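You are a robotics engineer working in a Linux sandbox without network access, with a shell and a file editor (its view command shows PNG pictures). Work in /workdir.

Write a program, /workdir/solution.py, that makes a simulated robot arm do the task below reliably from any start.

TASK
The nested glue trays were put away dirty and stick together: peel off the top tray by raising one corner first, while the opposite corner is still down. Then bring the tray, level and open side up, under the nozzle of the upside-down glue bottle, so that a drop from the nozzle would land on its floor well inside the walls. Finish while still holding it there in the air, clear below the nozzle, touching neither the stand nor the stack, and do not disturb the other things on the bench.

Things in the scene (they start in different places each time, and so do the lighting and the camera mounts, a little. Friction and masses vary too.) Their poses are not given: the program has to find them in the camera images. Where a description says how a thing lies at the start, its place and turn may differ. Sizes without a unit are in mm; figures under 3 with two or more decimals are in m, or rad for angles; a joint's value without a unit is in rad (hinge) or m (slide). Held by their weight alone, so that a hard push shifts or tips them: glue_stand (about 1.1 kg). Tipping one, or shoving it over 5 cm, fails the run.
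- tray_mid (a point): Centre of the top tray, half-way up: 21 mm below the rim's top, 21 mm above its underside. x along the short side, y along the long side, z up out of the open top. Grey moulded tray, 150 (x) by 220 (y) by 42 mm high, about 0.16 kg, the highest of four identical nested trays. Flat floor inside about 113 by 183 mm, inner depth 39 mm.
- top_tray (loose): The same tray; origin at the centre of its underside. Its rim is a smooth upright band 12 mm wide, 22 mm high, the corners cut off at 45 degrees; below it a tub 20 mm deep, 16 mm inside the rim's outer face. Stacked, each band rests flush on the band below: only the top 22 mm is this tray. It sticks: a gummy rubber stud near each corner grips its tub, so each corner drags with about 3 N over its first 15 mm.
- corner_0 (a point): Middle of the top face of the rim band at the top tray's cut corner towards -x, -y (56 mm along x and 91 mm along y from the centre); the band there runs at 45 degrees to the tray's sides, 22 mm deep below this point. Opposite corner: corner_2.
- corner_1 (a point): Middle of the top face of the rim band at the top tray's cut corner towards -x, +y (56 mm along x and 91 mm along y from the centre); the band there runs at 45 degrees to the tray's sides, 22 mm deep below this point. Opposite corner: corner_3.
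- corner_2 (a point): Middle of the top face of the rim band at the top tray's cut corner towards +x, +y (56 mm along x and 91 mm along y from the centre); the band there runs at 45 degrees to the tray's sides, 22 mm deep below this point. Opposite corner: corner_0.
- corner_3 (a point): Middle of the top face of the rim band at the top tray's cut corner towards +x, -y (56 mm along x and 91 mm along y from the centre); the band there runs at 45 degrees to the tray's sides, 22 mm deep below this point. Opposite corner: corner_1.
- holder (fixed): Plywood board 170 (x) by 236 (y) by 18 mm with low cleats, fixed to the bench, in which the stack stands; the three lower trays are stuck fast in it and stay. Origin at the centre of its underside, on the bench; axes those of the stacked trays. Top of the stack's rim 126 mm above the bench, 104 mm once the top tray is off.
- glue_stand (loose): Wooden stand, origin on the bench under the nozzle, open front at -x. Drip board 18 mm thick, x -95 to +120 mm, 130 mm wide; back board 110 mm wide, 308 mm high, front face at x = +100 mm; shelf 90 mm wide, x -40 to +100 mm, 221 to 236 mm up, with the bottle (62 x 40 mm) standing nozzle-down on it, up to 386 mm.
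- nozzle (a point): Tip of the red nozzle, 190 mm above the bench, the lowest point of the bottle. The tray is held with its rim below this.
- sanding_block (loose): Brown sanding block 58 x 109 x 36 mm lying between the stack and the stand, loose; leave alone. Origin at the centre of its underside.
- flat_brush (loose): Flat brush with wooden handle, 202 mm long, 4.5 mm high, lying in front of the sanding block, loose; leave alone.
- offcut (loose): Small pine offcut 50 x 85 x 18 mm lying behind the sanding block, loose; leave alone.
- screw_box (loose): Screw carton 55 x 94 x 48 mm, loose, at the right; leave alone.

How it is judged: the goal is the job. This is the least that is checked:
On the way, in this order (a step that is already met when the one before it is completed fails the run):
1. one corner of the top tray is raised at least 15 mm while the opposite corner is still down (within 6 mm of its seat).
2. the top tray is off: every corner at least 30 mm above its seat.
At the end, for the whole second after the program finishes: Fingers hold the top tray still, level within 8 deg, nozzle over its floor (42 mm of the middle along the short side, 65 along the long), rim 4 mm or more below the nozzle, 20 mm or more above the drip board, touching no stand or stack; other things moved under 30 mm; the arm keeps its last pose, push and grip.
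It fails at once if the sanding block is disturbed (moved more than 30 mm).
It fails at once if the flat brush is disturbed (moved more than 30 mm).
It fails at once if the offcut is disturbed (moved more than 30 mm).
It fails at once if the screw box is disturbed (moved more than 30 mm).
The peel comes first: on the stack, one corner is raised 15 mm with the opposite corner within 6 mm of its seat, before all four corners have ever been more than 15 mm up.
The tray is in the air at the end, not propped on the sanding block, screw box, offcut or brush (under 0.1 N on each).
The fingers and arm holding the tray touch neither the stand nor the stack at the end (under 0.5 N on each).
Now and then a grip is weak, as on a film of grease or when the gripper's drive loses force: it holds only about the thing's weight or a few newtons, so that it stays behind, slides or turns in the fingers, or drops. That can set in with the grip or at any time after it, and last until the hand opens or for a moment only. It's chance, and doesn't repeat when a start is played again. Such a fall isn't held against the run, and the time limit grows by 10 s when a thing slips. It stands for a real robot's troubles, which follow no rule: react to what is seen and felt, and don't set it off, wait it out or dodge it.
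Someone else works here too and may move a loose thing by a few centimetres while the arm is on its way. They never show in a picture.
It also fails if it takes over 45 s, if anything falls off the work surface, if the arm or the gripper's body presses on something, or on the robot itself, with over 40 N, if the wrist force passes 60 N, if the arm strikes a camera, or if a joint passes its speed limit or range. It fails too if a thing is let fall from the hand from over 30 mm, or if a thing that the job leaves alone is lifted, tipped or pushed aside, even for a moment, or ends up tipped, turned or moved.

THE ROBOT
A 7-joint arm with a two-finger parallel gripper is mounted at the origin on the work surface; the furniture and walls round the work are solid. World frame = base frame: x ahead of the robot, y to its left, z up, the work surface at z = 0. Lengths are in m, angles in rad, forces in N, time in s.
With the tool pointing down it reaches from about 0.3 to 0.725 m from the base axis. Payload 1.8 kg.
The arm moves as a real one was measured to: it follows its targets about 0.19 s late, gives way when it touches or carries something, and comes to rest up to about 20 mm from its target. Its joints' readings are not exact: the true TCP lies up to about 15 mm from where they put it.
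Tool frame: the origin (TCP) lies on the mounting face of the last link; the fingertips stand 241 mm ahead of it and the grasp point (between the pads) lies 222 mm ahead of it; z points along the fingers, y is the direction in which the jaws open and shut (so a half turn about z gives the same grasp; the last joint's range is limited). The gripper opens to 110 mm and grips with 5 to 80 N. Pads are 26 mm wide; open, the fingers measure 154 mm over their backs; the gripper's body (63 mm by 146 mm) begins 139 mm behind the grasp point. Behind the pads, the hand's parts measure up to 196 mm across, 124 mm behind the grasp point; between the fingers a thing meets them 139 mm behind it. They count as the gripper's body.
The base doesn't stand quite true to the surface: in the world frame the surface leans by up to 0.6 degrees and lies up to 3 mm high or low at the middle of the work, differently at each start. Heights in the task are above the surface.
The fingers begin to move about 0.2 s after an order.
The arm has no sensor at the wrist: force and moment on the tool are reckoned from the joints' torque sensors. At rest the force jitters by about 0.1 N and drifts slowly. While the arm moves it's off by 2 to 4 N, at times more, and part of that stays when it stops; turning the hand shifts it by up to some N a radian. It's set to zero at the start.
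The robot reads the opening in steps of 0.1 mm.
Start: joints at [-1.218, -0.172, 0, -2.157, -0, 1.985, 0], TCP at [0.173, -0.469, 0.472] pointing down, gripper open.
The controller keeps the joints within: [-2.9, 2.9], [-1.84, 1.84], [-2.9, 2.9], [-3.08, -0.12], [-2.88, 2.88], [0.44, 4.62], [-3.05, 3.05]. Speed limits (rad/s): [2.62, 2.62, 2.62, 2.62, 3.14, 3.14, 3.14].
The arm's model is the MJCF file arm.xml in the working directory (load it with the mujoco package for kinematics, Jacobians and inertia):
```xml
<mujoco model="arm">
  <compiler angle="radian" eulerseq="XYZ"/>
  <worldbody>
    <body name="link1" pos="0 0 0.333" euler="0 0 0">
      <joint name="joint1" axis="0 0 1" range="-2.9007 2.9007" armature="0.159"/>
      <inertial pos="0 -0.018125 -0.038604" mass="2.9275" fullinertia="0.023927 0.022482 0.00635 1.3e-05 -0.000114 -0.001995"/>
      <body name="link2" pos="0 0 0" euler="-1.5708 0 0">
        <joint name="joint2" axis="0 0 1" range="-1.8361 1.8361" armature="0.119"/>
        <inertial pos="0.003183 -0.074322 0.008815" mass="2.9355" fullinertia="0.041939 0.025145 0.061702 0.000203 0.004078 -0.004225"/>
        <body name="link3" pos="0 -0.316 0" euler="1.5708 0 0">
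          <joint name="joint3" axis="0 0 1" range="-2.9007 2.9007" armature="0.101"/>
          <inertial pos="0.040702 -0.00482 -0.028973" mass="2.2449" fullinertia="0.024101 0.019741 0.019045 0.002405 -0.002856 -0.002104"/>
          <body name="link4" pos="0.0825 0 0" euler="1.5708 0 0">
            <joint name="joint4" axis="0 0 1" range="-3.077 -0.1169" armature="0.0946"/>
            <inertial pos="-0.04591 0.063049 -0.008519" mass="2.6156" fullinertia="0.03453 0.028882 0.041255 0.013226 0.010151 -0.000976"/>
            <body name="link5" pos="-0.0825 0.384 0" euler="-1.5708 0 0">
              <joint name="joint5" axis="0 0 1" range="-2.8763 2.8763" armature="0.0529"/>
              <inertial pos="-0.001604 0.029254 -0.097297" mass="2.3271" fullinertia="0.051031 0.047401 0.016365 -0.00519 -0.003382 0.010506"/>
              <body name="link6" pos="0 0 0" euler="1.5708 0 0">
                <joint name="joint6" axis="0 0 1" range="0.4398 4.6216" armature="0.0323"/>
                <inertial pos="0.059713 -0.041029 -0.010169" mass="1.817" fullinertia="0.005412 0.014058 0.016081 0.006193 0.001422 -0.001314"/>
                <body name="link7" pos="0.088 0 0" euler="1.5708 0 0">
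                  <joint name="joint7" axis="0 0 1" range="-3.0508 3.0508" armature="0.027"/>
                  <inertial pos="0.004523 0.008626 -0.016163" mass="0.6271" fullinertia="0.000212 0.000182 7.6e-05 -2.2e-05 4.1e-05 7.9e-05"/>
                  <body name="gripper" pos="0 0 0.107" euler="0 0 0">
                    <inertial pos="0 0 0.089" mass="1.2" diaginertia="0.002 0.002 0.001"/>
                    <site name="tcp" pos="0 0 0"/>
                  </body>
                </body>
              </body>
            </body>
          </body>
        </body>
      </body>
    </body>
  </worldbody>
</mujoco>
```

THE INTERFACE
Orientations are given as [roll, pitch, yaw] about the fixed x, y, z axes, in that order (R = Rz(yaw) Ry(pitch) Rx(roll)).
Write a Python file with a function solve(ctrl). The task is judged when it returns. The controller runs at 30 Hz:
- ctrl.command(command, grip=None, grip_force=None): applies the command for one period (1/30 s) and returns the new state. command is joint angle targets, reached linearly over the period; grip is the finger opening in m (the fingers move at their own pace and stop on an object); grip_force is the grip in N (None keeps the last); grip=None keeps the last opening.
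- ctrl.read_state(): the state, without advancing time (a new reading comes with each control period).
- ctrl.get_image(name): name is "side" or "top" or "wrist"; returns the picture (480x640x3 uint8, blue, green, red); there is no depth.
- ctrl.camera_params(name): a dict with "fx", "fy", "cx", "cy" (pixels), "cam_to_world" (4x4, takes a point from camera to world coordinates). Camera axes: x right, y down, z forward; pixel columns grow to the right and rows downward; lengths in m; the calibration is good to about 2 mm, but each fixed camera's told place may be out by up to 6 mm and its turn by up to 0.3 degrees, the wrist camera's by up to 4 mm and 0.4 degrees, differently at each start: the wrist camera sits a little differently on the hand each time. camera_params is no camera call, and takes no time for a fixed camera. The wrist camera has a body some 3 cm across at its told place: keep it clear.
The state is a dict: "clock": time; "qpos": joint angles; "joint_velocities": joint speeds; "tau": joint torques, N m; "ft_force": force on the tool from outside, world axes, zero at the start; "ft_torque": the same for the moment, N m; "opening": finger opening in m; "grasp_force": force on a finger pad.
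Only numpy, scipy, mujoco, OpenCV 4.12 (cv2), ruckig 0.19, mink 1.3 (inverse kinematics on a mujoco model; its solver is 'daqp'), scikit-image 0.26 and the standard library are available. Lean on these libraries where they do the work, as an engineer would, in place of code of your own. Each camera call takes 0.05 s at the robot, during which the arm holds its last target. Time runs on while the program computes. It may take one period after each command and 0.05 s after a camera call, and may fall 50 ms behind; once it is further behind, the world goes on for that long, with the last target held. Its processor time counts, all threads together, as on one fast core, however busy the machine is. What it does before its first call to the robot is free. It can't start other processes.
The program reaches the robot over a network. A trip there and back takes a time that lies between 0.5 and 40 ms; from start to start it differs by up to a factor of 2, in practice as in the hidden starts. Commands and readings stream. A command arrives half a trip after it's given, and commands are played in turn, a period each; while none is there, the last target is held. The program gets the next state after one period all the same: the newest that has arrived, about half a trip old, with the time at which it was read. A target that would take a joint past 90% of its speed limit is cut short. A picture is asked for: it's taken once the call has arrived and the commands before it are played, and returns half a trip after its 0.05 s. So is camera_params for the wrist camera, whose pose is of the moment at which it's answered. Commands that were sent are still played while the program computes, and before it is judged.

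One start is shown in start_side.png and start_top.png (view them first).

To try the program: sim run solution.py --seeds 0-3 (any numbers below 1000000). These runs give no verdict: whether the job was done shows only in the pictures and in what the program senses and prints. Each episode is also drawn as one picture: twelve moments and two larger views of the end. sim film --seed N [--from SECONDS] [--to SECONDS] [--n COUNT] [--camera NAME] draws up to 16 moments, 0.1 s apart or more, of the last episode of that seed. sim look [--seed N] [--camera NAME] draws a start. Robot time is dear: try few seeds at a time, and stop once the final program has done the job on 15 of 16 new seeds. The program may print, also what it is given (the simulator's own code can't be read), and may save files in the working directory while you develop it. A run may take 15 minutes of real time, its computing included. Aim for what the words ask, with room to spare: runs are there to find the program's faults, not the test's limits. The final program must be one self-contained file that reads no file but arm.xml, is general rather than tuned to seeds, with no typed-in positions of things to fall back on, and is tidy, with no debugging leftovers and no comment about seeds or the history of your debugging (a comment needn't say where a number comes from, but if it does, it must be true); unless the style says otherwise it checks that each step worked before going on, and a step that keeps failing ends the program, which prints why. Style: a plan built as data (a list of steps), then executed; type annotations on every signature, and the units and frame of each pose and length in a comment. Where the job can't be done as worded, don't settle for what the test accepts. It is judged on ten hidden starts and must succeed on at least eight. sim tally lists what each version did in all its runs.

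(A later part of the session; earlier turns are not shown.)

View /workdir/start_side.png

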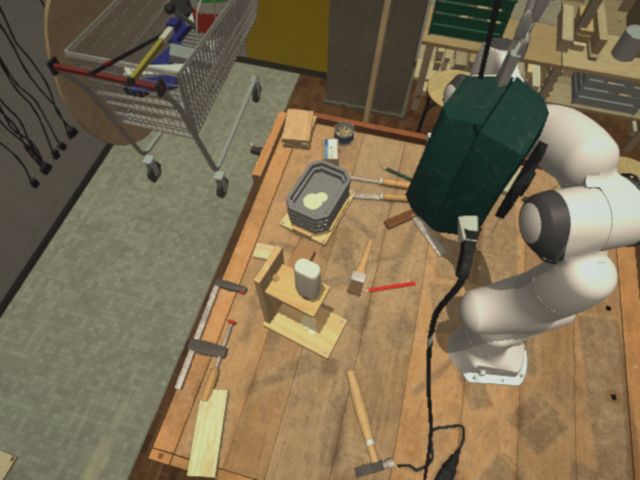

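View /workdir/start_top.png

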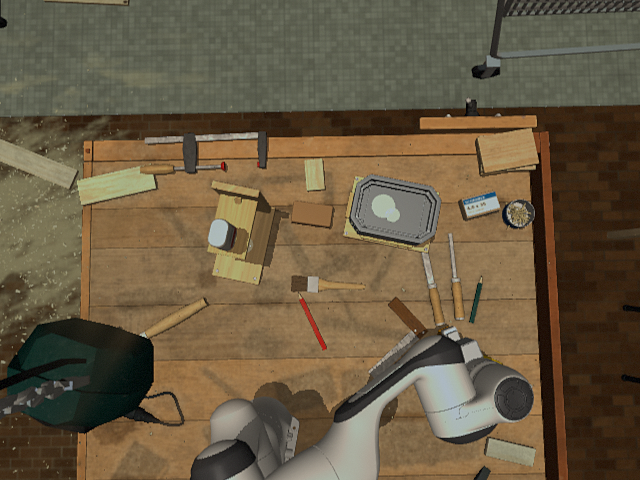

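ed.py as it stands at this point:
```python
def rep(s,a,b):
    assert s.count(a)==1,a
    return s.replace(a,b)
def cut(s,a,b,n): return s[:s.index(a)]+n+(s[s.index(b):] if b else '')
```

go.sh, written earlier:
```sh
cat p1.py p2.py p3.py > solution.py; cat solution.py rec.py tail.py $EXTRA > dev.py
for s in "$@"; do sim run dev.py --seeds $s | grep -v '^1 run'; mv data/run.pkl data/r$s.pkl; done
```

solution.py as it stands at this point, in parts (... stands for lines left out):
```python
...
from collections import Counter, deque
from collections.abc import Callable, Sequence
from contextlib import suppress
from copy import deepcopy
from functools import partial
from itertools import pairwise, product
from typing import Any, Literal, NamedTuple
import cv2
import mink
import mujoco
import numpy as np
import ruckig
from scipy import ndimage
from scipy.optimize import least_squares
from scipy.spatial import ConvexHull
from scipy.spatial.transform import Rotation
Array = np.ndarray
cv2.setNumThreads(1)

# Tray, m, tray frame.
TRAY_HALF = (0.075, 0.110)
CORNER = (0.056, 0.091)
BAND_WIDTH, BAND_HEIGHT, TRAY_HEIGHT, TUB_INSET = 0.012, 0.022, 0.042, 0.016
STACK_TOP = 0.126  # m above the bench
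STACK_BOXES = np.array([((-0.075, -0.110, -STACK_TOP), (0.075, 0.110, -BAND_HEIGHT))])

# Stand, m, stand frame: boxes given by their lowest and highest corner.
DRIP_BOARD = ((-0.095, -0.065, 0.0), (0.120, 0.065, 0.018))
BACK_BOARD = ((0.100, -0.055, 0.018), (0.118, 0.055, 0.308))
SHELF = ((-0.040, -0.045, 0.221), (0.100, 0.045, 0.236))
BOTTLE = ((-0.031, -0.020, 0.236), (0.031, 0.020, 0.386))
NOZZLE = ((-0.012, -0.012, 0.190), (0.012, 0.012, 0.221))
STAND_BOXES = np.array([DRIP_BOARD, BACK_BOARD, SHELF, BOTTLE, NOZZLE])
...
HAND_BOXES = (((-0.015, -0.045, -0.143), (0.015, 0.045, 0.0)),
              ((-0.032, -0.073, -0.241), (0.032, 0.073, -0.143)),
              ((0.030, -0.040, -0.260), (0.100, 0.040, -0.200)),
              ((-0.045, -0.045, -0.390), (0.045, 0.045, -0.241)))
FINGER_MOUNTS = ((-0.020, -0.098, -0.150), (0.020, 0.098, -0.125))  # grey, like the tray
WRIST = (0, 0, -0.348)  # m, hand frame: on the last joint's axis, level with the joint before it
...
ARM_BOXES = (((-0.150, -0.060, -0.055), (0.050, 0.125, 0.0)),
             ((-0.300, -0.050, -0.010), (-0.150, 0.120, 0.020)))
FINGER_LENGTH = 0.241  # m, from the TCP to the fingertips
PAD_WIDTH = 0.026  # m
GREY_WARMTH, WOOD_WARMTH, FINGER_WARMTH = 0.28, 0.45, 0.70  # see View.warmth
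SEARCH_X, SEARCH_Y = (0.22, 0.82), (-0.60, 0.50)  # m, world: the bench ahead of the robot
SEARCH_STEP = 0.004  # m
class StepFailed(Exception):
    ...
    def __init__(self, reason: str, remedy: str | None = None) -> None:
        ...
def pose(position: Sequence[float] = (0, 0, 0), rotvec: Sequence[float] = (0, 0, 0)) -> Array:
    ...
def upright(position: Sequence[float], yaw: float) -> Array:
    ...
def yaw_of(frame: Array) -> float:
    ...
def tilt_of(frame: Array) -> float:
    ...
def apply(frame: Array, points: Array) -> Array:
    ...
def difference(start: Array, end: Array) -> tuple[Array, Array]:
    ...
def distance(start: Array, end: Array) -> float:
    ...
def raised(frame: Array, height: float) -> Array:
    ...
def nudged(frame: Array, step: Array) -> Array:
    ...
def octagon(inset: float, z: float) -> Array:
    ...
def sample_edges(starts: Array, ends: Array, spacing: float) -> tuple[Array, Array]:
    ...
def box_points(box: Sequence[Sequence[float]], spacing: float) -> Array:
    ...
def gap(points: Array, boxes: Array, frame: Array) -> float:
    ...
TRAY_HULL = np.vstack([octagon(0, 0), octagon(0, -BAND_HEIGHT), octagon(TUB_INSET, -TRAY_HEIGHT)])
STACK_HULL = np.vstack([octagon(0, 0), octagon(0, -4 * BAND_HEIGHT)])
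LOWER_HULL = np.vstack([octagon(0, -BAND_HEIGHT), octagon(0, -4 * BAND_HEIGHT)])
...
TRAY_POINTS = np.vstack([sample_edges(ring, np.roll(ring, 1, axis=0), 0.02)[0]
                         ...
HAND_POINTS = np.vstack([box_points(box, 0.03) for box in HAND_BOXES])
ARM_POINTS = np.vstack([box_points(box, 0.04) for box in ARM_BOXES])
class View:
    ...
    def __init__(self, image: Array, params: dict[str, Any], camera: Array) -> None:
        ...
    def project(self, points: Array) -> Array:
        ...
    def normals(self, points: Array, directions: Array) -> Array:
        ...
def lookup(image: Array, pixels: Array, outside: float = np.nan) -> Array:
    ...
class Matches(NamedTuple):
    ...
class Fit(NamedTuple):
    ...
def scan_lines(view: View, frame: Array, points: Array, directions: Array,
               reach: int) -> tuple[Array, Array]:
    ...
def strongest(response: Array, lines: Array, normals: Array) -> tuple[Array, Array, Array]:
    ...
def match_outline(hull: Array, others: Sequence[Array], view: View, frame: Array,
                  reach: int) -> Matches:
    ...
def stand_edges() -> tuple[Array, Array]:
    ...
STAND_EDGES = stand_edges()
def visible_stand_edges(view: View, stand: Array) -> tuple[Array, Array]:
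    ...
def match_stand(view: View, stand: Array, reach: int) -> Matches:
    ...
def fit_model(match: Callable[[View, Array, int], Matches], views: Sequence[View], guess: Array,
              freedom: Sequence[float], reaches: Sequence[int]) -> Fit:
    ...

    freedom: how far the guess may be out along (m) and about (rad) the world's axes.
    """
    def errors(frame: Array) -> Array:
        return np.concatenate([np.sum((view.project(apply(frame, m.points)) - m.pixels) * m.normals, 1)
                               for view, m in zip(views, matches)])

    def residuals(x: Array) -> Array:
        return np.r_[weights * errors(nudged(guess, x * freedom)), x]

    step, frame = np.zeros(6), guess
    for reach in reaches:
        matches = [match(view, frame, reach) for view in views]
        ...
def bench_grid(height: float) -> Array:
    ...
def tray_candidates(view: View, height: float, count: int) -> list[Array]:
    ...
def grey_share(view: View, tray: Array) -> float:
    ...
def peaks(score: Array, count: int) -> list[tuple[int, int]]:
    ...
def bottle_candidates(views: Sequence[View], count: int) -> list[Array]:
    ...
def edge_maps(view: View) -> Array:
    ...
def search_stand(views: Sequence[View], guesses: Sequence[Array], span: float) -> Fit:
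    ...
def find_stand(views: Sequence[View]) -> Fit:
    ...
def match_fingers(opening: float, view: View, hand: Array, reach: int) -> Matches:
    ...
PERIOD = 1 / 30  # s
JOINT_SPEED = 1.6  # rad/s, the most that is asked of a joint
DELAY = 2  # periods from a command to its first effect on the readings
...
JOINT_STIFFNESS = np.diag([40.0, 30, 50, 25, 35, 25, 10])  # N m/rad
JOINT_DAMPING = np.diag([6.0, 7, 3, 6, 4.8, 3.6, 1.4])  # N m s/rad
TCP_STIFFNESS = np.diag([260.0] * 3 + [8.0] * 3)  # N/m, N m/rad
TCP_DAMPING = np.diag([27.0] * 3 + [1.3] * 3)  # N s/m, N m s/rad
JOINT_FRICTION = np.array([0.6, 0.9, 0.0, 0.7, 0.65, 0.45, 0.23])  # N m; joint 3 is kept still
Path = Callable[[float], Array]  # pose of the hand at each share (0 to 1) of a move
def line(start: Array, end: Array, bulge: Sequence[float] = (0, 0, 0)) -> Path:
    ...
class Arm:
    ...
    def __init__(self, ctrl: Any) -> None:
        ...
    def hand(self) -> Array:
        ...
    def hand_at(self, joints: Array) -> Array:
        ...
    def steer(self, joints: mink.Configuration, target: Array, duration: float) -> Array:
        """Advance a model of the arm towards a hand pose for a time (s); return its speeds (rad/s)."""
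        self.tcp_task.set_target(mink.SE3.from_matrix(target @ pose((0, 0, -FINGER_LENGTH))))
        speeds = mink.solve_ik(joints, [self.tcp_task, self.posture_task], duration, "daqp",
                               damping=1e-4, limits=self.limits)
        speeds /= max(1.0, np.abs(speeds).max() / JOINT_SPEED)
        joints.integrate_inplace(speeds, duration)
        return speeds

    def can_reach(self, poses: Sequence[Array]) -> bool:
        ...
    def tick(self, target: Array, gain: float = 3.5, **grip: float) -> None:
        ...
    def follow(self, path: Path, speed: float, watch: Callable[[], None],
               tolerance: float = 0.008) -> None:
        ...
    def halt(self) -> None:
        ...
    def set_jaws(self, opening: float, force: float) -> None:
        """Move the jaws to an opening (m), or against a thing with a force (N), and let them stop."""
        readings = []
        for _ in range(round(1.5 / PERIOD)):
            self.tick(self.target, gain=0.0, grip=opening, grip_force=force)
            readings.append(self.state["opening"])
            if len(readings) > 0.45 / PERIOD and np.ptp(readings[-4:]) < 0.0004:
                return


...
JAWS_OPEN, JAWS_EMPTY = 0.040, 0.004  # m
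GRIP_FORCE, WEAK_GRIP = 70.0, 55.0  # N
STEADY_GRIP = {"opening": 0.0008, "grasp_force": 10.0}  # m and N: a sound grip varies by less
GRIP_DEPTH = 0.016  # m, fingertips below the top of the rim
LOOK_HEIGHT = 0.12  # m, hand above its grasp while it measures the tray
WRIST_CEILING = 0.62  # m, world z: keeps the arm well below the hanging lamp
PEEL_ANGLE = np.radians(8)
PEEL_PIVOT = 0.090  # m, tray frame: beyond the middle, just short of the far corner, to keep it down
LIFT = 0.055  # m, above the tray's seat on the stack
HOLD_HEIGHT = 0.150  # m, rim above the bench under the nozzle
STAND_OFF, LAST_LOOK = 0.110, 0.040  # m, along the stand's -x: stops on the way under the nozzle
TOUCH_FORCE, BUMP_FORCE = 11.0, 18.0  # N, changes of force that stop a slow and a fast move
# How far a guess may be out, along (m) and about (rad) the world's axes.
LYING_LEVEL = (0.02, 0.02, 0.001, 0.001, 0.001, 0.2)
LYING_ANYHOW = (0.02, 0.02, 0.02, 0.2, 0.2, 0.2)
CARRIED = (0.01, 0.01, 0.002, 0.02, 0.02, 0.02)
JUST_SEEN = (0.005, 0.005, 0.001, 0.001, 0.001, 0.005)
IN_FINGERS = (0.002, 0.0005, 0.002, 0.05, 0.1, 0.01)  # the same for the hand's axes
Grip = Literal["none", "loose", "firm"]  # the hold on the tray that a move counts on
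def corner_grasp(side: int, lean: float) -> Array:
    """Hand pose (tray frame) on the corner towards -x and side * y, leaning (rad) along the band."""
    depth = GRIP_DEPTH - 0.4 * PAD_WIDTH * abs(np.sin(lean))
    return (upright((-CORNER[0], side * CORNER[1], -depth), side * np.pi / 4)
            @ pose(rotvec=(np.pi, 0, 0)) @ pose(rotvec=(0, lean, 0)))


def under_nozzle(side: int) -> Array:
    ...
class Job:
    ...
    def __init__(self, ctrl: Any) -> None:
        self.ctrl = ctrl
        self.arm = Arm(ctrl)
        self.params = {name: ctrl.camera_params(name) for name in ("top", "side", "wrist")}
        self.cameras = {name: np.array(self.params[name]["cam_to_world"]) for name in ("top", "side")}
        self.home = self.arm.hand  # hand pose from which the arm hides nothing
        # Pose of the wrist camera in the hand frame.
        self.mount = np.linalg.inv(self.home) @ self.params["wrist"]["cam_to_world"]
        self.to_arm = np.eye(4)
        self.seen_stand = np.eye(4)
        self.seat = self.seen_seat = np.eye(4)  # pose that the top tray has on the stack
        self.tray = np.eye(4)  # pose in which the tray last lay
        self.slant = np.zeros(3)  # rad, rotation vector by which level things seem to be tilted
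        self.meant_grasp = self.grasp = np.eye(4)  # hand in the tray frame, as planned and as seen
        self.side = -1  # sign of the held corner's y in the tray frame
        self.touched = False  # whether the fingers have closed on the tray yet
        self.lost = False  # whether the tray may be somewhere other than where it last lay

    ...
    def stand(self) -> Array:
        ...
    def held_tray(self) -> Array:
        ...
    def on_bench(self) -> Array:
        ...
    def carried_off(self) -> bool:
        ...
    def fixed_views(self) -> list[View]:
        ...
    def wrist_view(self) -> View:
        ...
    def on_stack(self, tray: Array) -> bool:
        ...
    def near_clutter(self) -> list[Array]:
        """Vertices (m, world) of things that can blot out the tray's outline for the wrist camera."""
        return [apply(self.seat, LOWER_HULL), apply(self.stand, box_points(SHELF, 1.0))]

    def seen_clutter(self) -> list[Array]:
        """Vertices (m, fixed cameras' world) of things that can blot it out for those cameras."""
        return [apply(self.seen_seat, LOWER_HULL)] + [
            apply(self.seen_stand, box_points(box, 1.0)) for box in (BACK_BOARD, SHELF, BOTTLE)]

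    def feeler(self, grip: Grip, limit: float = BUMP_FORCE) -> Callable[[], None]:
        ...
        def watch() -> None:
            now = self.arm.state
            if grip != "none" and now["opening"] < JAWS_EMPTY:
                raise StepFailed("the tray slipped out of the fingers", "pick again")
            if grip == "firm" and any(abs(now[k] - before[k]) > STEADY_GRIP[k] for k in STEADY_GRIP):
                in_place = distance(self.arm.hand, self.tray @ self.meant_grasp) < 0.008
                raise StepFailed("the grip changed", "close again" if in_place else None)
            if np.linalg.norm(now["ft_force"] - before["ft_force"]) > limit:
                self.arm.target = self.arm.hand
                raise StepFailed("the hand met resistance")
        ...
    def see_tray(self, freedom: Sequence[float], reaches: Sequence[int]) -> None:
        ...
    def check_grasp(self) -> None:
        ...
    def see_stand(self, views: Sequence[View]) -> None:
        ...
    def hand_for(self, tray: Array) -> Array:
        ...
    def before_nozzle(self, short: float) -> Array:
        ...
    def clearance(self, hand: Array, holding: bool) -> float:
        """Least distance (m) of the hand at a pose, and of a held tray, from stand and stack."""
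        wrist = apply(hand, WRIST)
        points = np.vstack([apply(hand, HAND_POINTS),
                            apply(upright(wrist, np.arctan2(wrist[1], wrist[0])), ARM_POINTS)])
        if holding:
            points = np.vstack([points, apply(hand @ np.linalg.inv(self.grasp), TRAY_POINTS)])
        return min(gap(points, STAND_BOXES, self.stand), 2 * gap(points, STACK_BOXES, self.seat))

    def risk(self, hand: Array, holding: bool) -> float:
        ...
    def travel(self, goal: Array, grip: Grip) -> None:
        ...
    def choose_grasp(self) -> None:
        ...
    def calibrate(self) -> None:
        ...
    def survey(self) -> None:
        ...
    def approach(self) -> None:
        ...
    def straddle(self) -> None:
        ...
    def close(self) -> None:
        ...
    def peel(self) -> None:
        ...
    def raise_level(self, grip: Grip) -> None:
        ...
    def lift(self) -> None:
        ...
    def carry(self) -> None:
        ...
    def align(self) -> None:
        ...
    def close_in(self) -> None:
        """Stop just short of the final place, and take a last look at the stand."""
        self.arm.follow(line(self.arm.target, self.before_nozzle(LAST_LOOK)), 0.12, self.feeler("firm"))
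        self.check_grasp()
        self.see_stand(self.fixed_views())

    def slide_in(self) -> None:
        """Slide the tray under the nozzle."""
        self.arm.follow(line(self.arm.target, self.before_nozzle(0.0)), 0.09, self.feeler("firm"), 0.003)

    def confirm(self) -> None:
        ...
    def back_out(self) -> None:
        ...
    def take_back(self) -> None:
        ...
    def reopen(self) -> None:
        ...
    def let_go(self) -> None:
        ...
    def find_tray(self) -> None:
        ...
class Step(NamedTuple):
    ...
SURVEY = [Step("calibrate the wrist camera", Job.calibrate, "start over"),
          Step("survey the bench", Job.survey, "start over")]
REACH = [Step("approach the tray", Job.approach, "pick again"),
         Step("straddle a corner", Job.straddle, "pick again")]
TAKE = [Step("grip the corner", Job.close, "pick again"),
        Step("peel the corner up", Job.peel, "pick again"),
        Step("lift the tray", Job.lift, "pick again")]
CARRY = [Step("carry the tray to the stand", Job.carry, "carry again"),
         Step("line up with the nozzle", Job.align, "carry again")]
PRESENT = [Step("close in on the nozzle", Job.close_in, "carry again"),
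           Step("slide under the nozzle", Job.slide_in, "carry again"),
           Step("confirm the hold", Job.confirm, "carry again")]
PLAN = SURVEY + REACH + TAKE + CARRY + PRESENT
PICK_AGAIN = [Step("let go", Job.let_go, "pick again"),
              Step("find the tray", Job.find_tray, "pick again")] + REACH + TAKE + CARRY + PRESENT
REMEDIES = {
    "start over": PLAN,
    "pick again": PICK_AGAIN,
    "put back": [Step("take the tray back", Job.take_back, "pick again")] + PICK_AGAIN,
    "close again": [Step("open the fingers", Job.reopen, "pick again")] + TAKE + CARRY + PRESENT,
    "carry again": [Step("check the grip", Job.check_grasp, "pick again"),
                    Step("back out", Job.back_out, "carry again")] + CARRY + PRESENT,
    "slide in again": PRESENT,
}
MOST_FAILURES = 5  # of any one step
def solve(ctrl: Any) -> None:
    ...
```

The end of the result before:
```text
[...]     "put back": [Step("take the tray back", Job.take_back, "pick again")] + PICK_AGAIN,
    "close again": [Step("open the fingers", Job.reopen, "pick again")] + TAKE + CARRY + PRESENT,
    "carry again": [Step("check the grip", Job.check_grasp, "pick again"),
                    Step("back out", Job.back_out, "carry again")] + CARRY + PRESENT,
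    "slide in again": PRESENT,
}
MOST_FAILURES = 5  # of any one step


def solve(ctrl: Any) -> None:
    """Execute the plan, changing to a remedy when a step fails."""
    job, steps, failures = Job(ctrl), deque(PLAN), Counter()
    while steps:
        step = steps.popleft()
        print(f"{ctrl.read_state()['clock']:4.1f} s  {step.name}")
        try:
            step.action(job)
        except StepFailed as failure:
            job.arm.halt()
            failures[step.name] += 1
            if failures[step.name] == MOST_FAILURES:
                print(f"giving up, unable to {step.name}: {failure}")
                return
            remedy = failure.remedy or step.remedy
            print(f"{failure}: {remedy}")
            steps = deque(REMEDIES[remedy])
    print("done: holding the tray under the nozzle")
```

```bash
cd /workdir; python - <<'E'
from ed import *
s=open('p1.py').read()
s=cut(s,"        return np.concatenate([np.sum(","    def residuals",'''        misses = [(view.project(apply(frame, m.points)) - m.pixels) * m.normals
                  for view, m in zip(views, matches)]
        return np.vstack(misses).sum(axis=1)

''')
s=rep(s,"STACK_BOXES = np","# The holder with the lower trays, m, in the frame of the seated top tray.\nSTACK_BOXES = np")
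open('p1.py','w').write(s)
s=open('p2.py').read()
s=rep(s,"Advance a model of the arm towards a hand pose for a time (s); return its speeds (rad/s).","Move a model's joints towards a hand pose for a time (s); return the speeds (rad/s).")
s=rep(s,"Move the jaws to an opening (m), or against a thing with a force (N), and let them stop.","Move the jaws to an opening (m), or onto a thing with a force (N), until they stop.")
open('p2.py','w').write(s)
s=open('p3.py').read()
s=rep(s,"# m, tray frame: beyond the middle, just short of the far corner, to keep it down","# m from the tray's middle: just short of the far corner, to keep it down")
s=rep(s,"on the corner towards -x and side * y, leaning (rad) along the band.","on the corner at -x and side * y, leaning (rad) along the band.")
s=rep(s,'["cam_to_world"]) for name in ("top", "side")}','["cam_to_world"])\n                        for name in ("top", "side")}  # poses of the fixed cameras')
s=rep(s,"of things that can blot out the tray's outline for the wrist camera.","of things that blot out the tray's outline for the wrist camera.")
s=rep(s,"of things that can blot it out","of things that blot it out")
s=rep(s,'''            if grip == "firm" and any(abs(now[k] - before[k]) > STEADY_GRIP[k] for k in STEADY_GRIP):
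''','''            changed = any(abs(now[key] - before[key]) > most for key, most in STEADY_GRIP.items())
            if grip == "firm" and changed:
''')
s=rep(s,'(LAST_LOOK)), 0.12, self','(LAST_LOOK)), 0.12,\n                        self')
s=rep(s,'(0.0)), 0.09, self','(0.0)), 0.09,\n                        self')
s=rep(s,'''"""Least distance (m) of the hand at a pose, and of a held tray, from stand and stack."""''','''"""Least distance (m) of arm, posed hand and held tray from the stand and the stack.

        The stack cannot be moved or tipped, so distance from it counts double.
        """''')
open('p3.py','w').write(s)
E
bash go.sh && sim run solution.py --seeds 100-107 > f1.txt; grep -vE '^ +[0-9.]+ s  |printed' f1.txt | sed 's/(forces.*limit)//'
```

```text
seed 100: ran (29.74 s, 1.43 s of it while the program computed)
  peaks : {'wrist_N': 7.09, 'joint_speed': 0.42}
    the grip changed: pick again
    held corner up 28 mm, opposite corner -1 mm
    nozzle 40 mm above the rim, (9, -23) mm from the tray's middle
    done: holding the tray under the nozzle
seed 101: ran (18.32 s, 0.58 s of it while the program computed)
  peaks : {'wrist_N': 4.41, 'joint_speed': 0.39}
    held corner up 29 mm, opposite corner -0 mm
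    nozzle 41 mm above the rim, (10, 24) mm from the tray's middle
    done: holding the tray under the nozzle
seed 102: ran (18.06 s, 1.09 s of it while the program computed)
  peaks : {'wrist_N': 4.76, 'joint_speed': 0.44}; upsets: ['glue_stand was moved 26 mm at 13.7 s']
    held corner up 27 mm, opposite corner -2 mm
    nozzle 40 mm above the rim, (8, 22) mm from the tray's middle
    done: holding the tray under the nozzle
seed 103: ran (18.82 s, 0.95 s of it while the program computed)
  peaks : {'wrist_N': 5.4, 'joint_speed': 0.41}; upsets: ['glue_stand was moved 18 mm at 11.8 s']
    held corner up 29 mm, opposite corner 0 mm
    nozzle 40 mm above the rim, (9, -26) mm from the tray's middle
    done: holding the tray under the nozzle
seed 104: ran (18.48 s, 0.78 s of it while the program computed)
  peaks : {'wrist_N': 5.78, 'joint_speed': 0.41}
    held corner up 30 mm, opposite corner 1 mm
    nozzle 40 mm above the rim, (8, 26) mm from the tray's middle
    done: holding the tray under the nozzle
seed 105: ran (19.93 s, 1.08 s of it while the program computed)
  peaks : {'wrist_N': 4.82, 'joint_speed': 0.49}; upsets: ['glue_stand was moved 29 mm at 15.7 s']
    held corner up 29 mm, opposite corner -1 mm
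    nozzle 39 mm above the rim, (10, 23) mm from the tray's middle
    done: holding the tray under the nozzle
seed 106: ran (18.07 s, 0.41 s of it while the program computed)
  peaks : {'wrist_N': 4.55, 'joint_speed': 0.47}
    held corner up 29 mm, opposite corner -0 mm
    nozzle 41 mm above the rim, (8, 23) mm from the tray's middle
    done: holding the tray under the nozzle
seed 107: ran (18.21 s, 0.61 s of it while the program computed)
  peaks : {'wrist_N': 6.21, 'joint_speed': 0.39}
    held corner up 28 mm, opposite corner -2 mm
    nozzle 40 mm above the rim, (8, 23) mm from the tray's middle
    done: holding the tray under the nozzle
seed 100 drawn, picture: /workdir/pics/film_46_100.png
seed 101 drawn, picture: /workdir/pics/film_46_101.png
seed 102 drawn, picture: /workdir/pics/film_46_102.png
seed 103 drawn, picture: /workdir/pics/film_46_103.png
seed 104 drawn, picture: /workdir/pics/film_46_104.png
seed 105 drawn, picture: /workdir/pics/film_46_105.png
seed 106 drawn, picture: /workdir/pics/film_46_106.png
seed 107 drawn, picture: /workdir/pics/film_46_107.png
8 run
```

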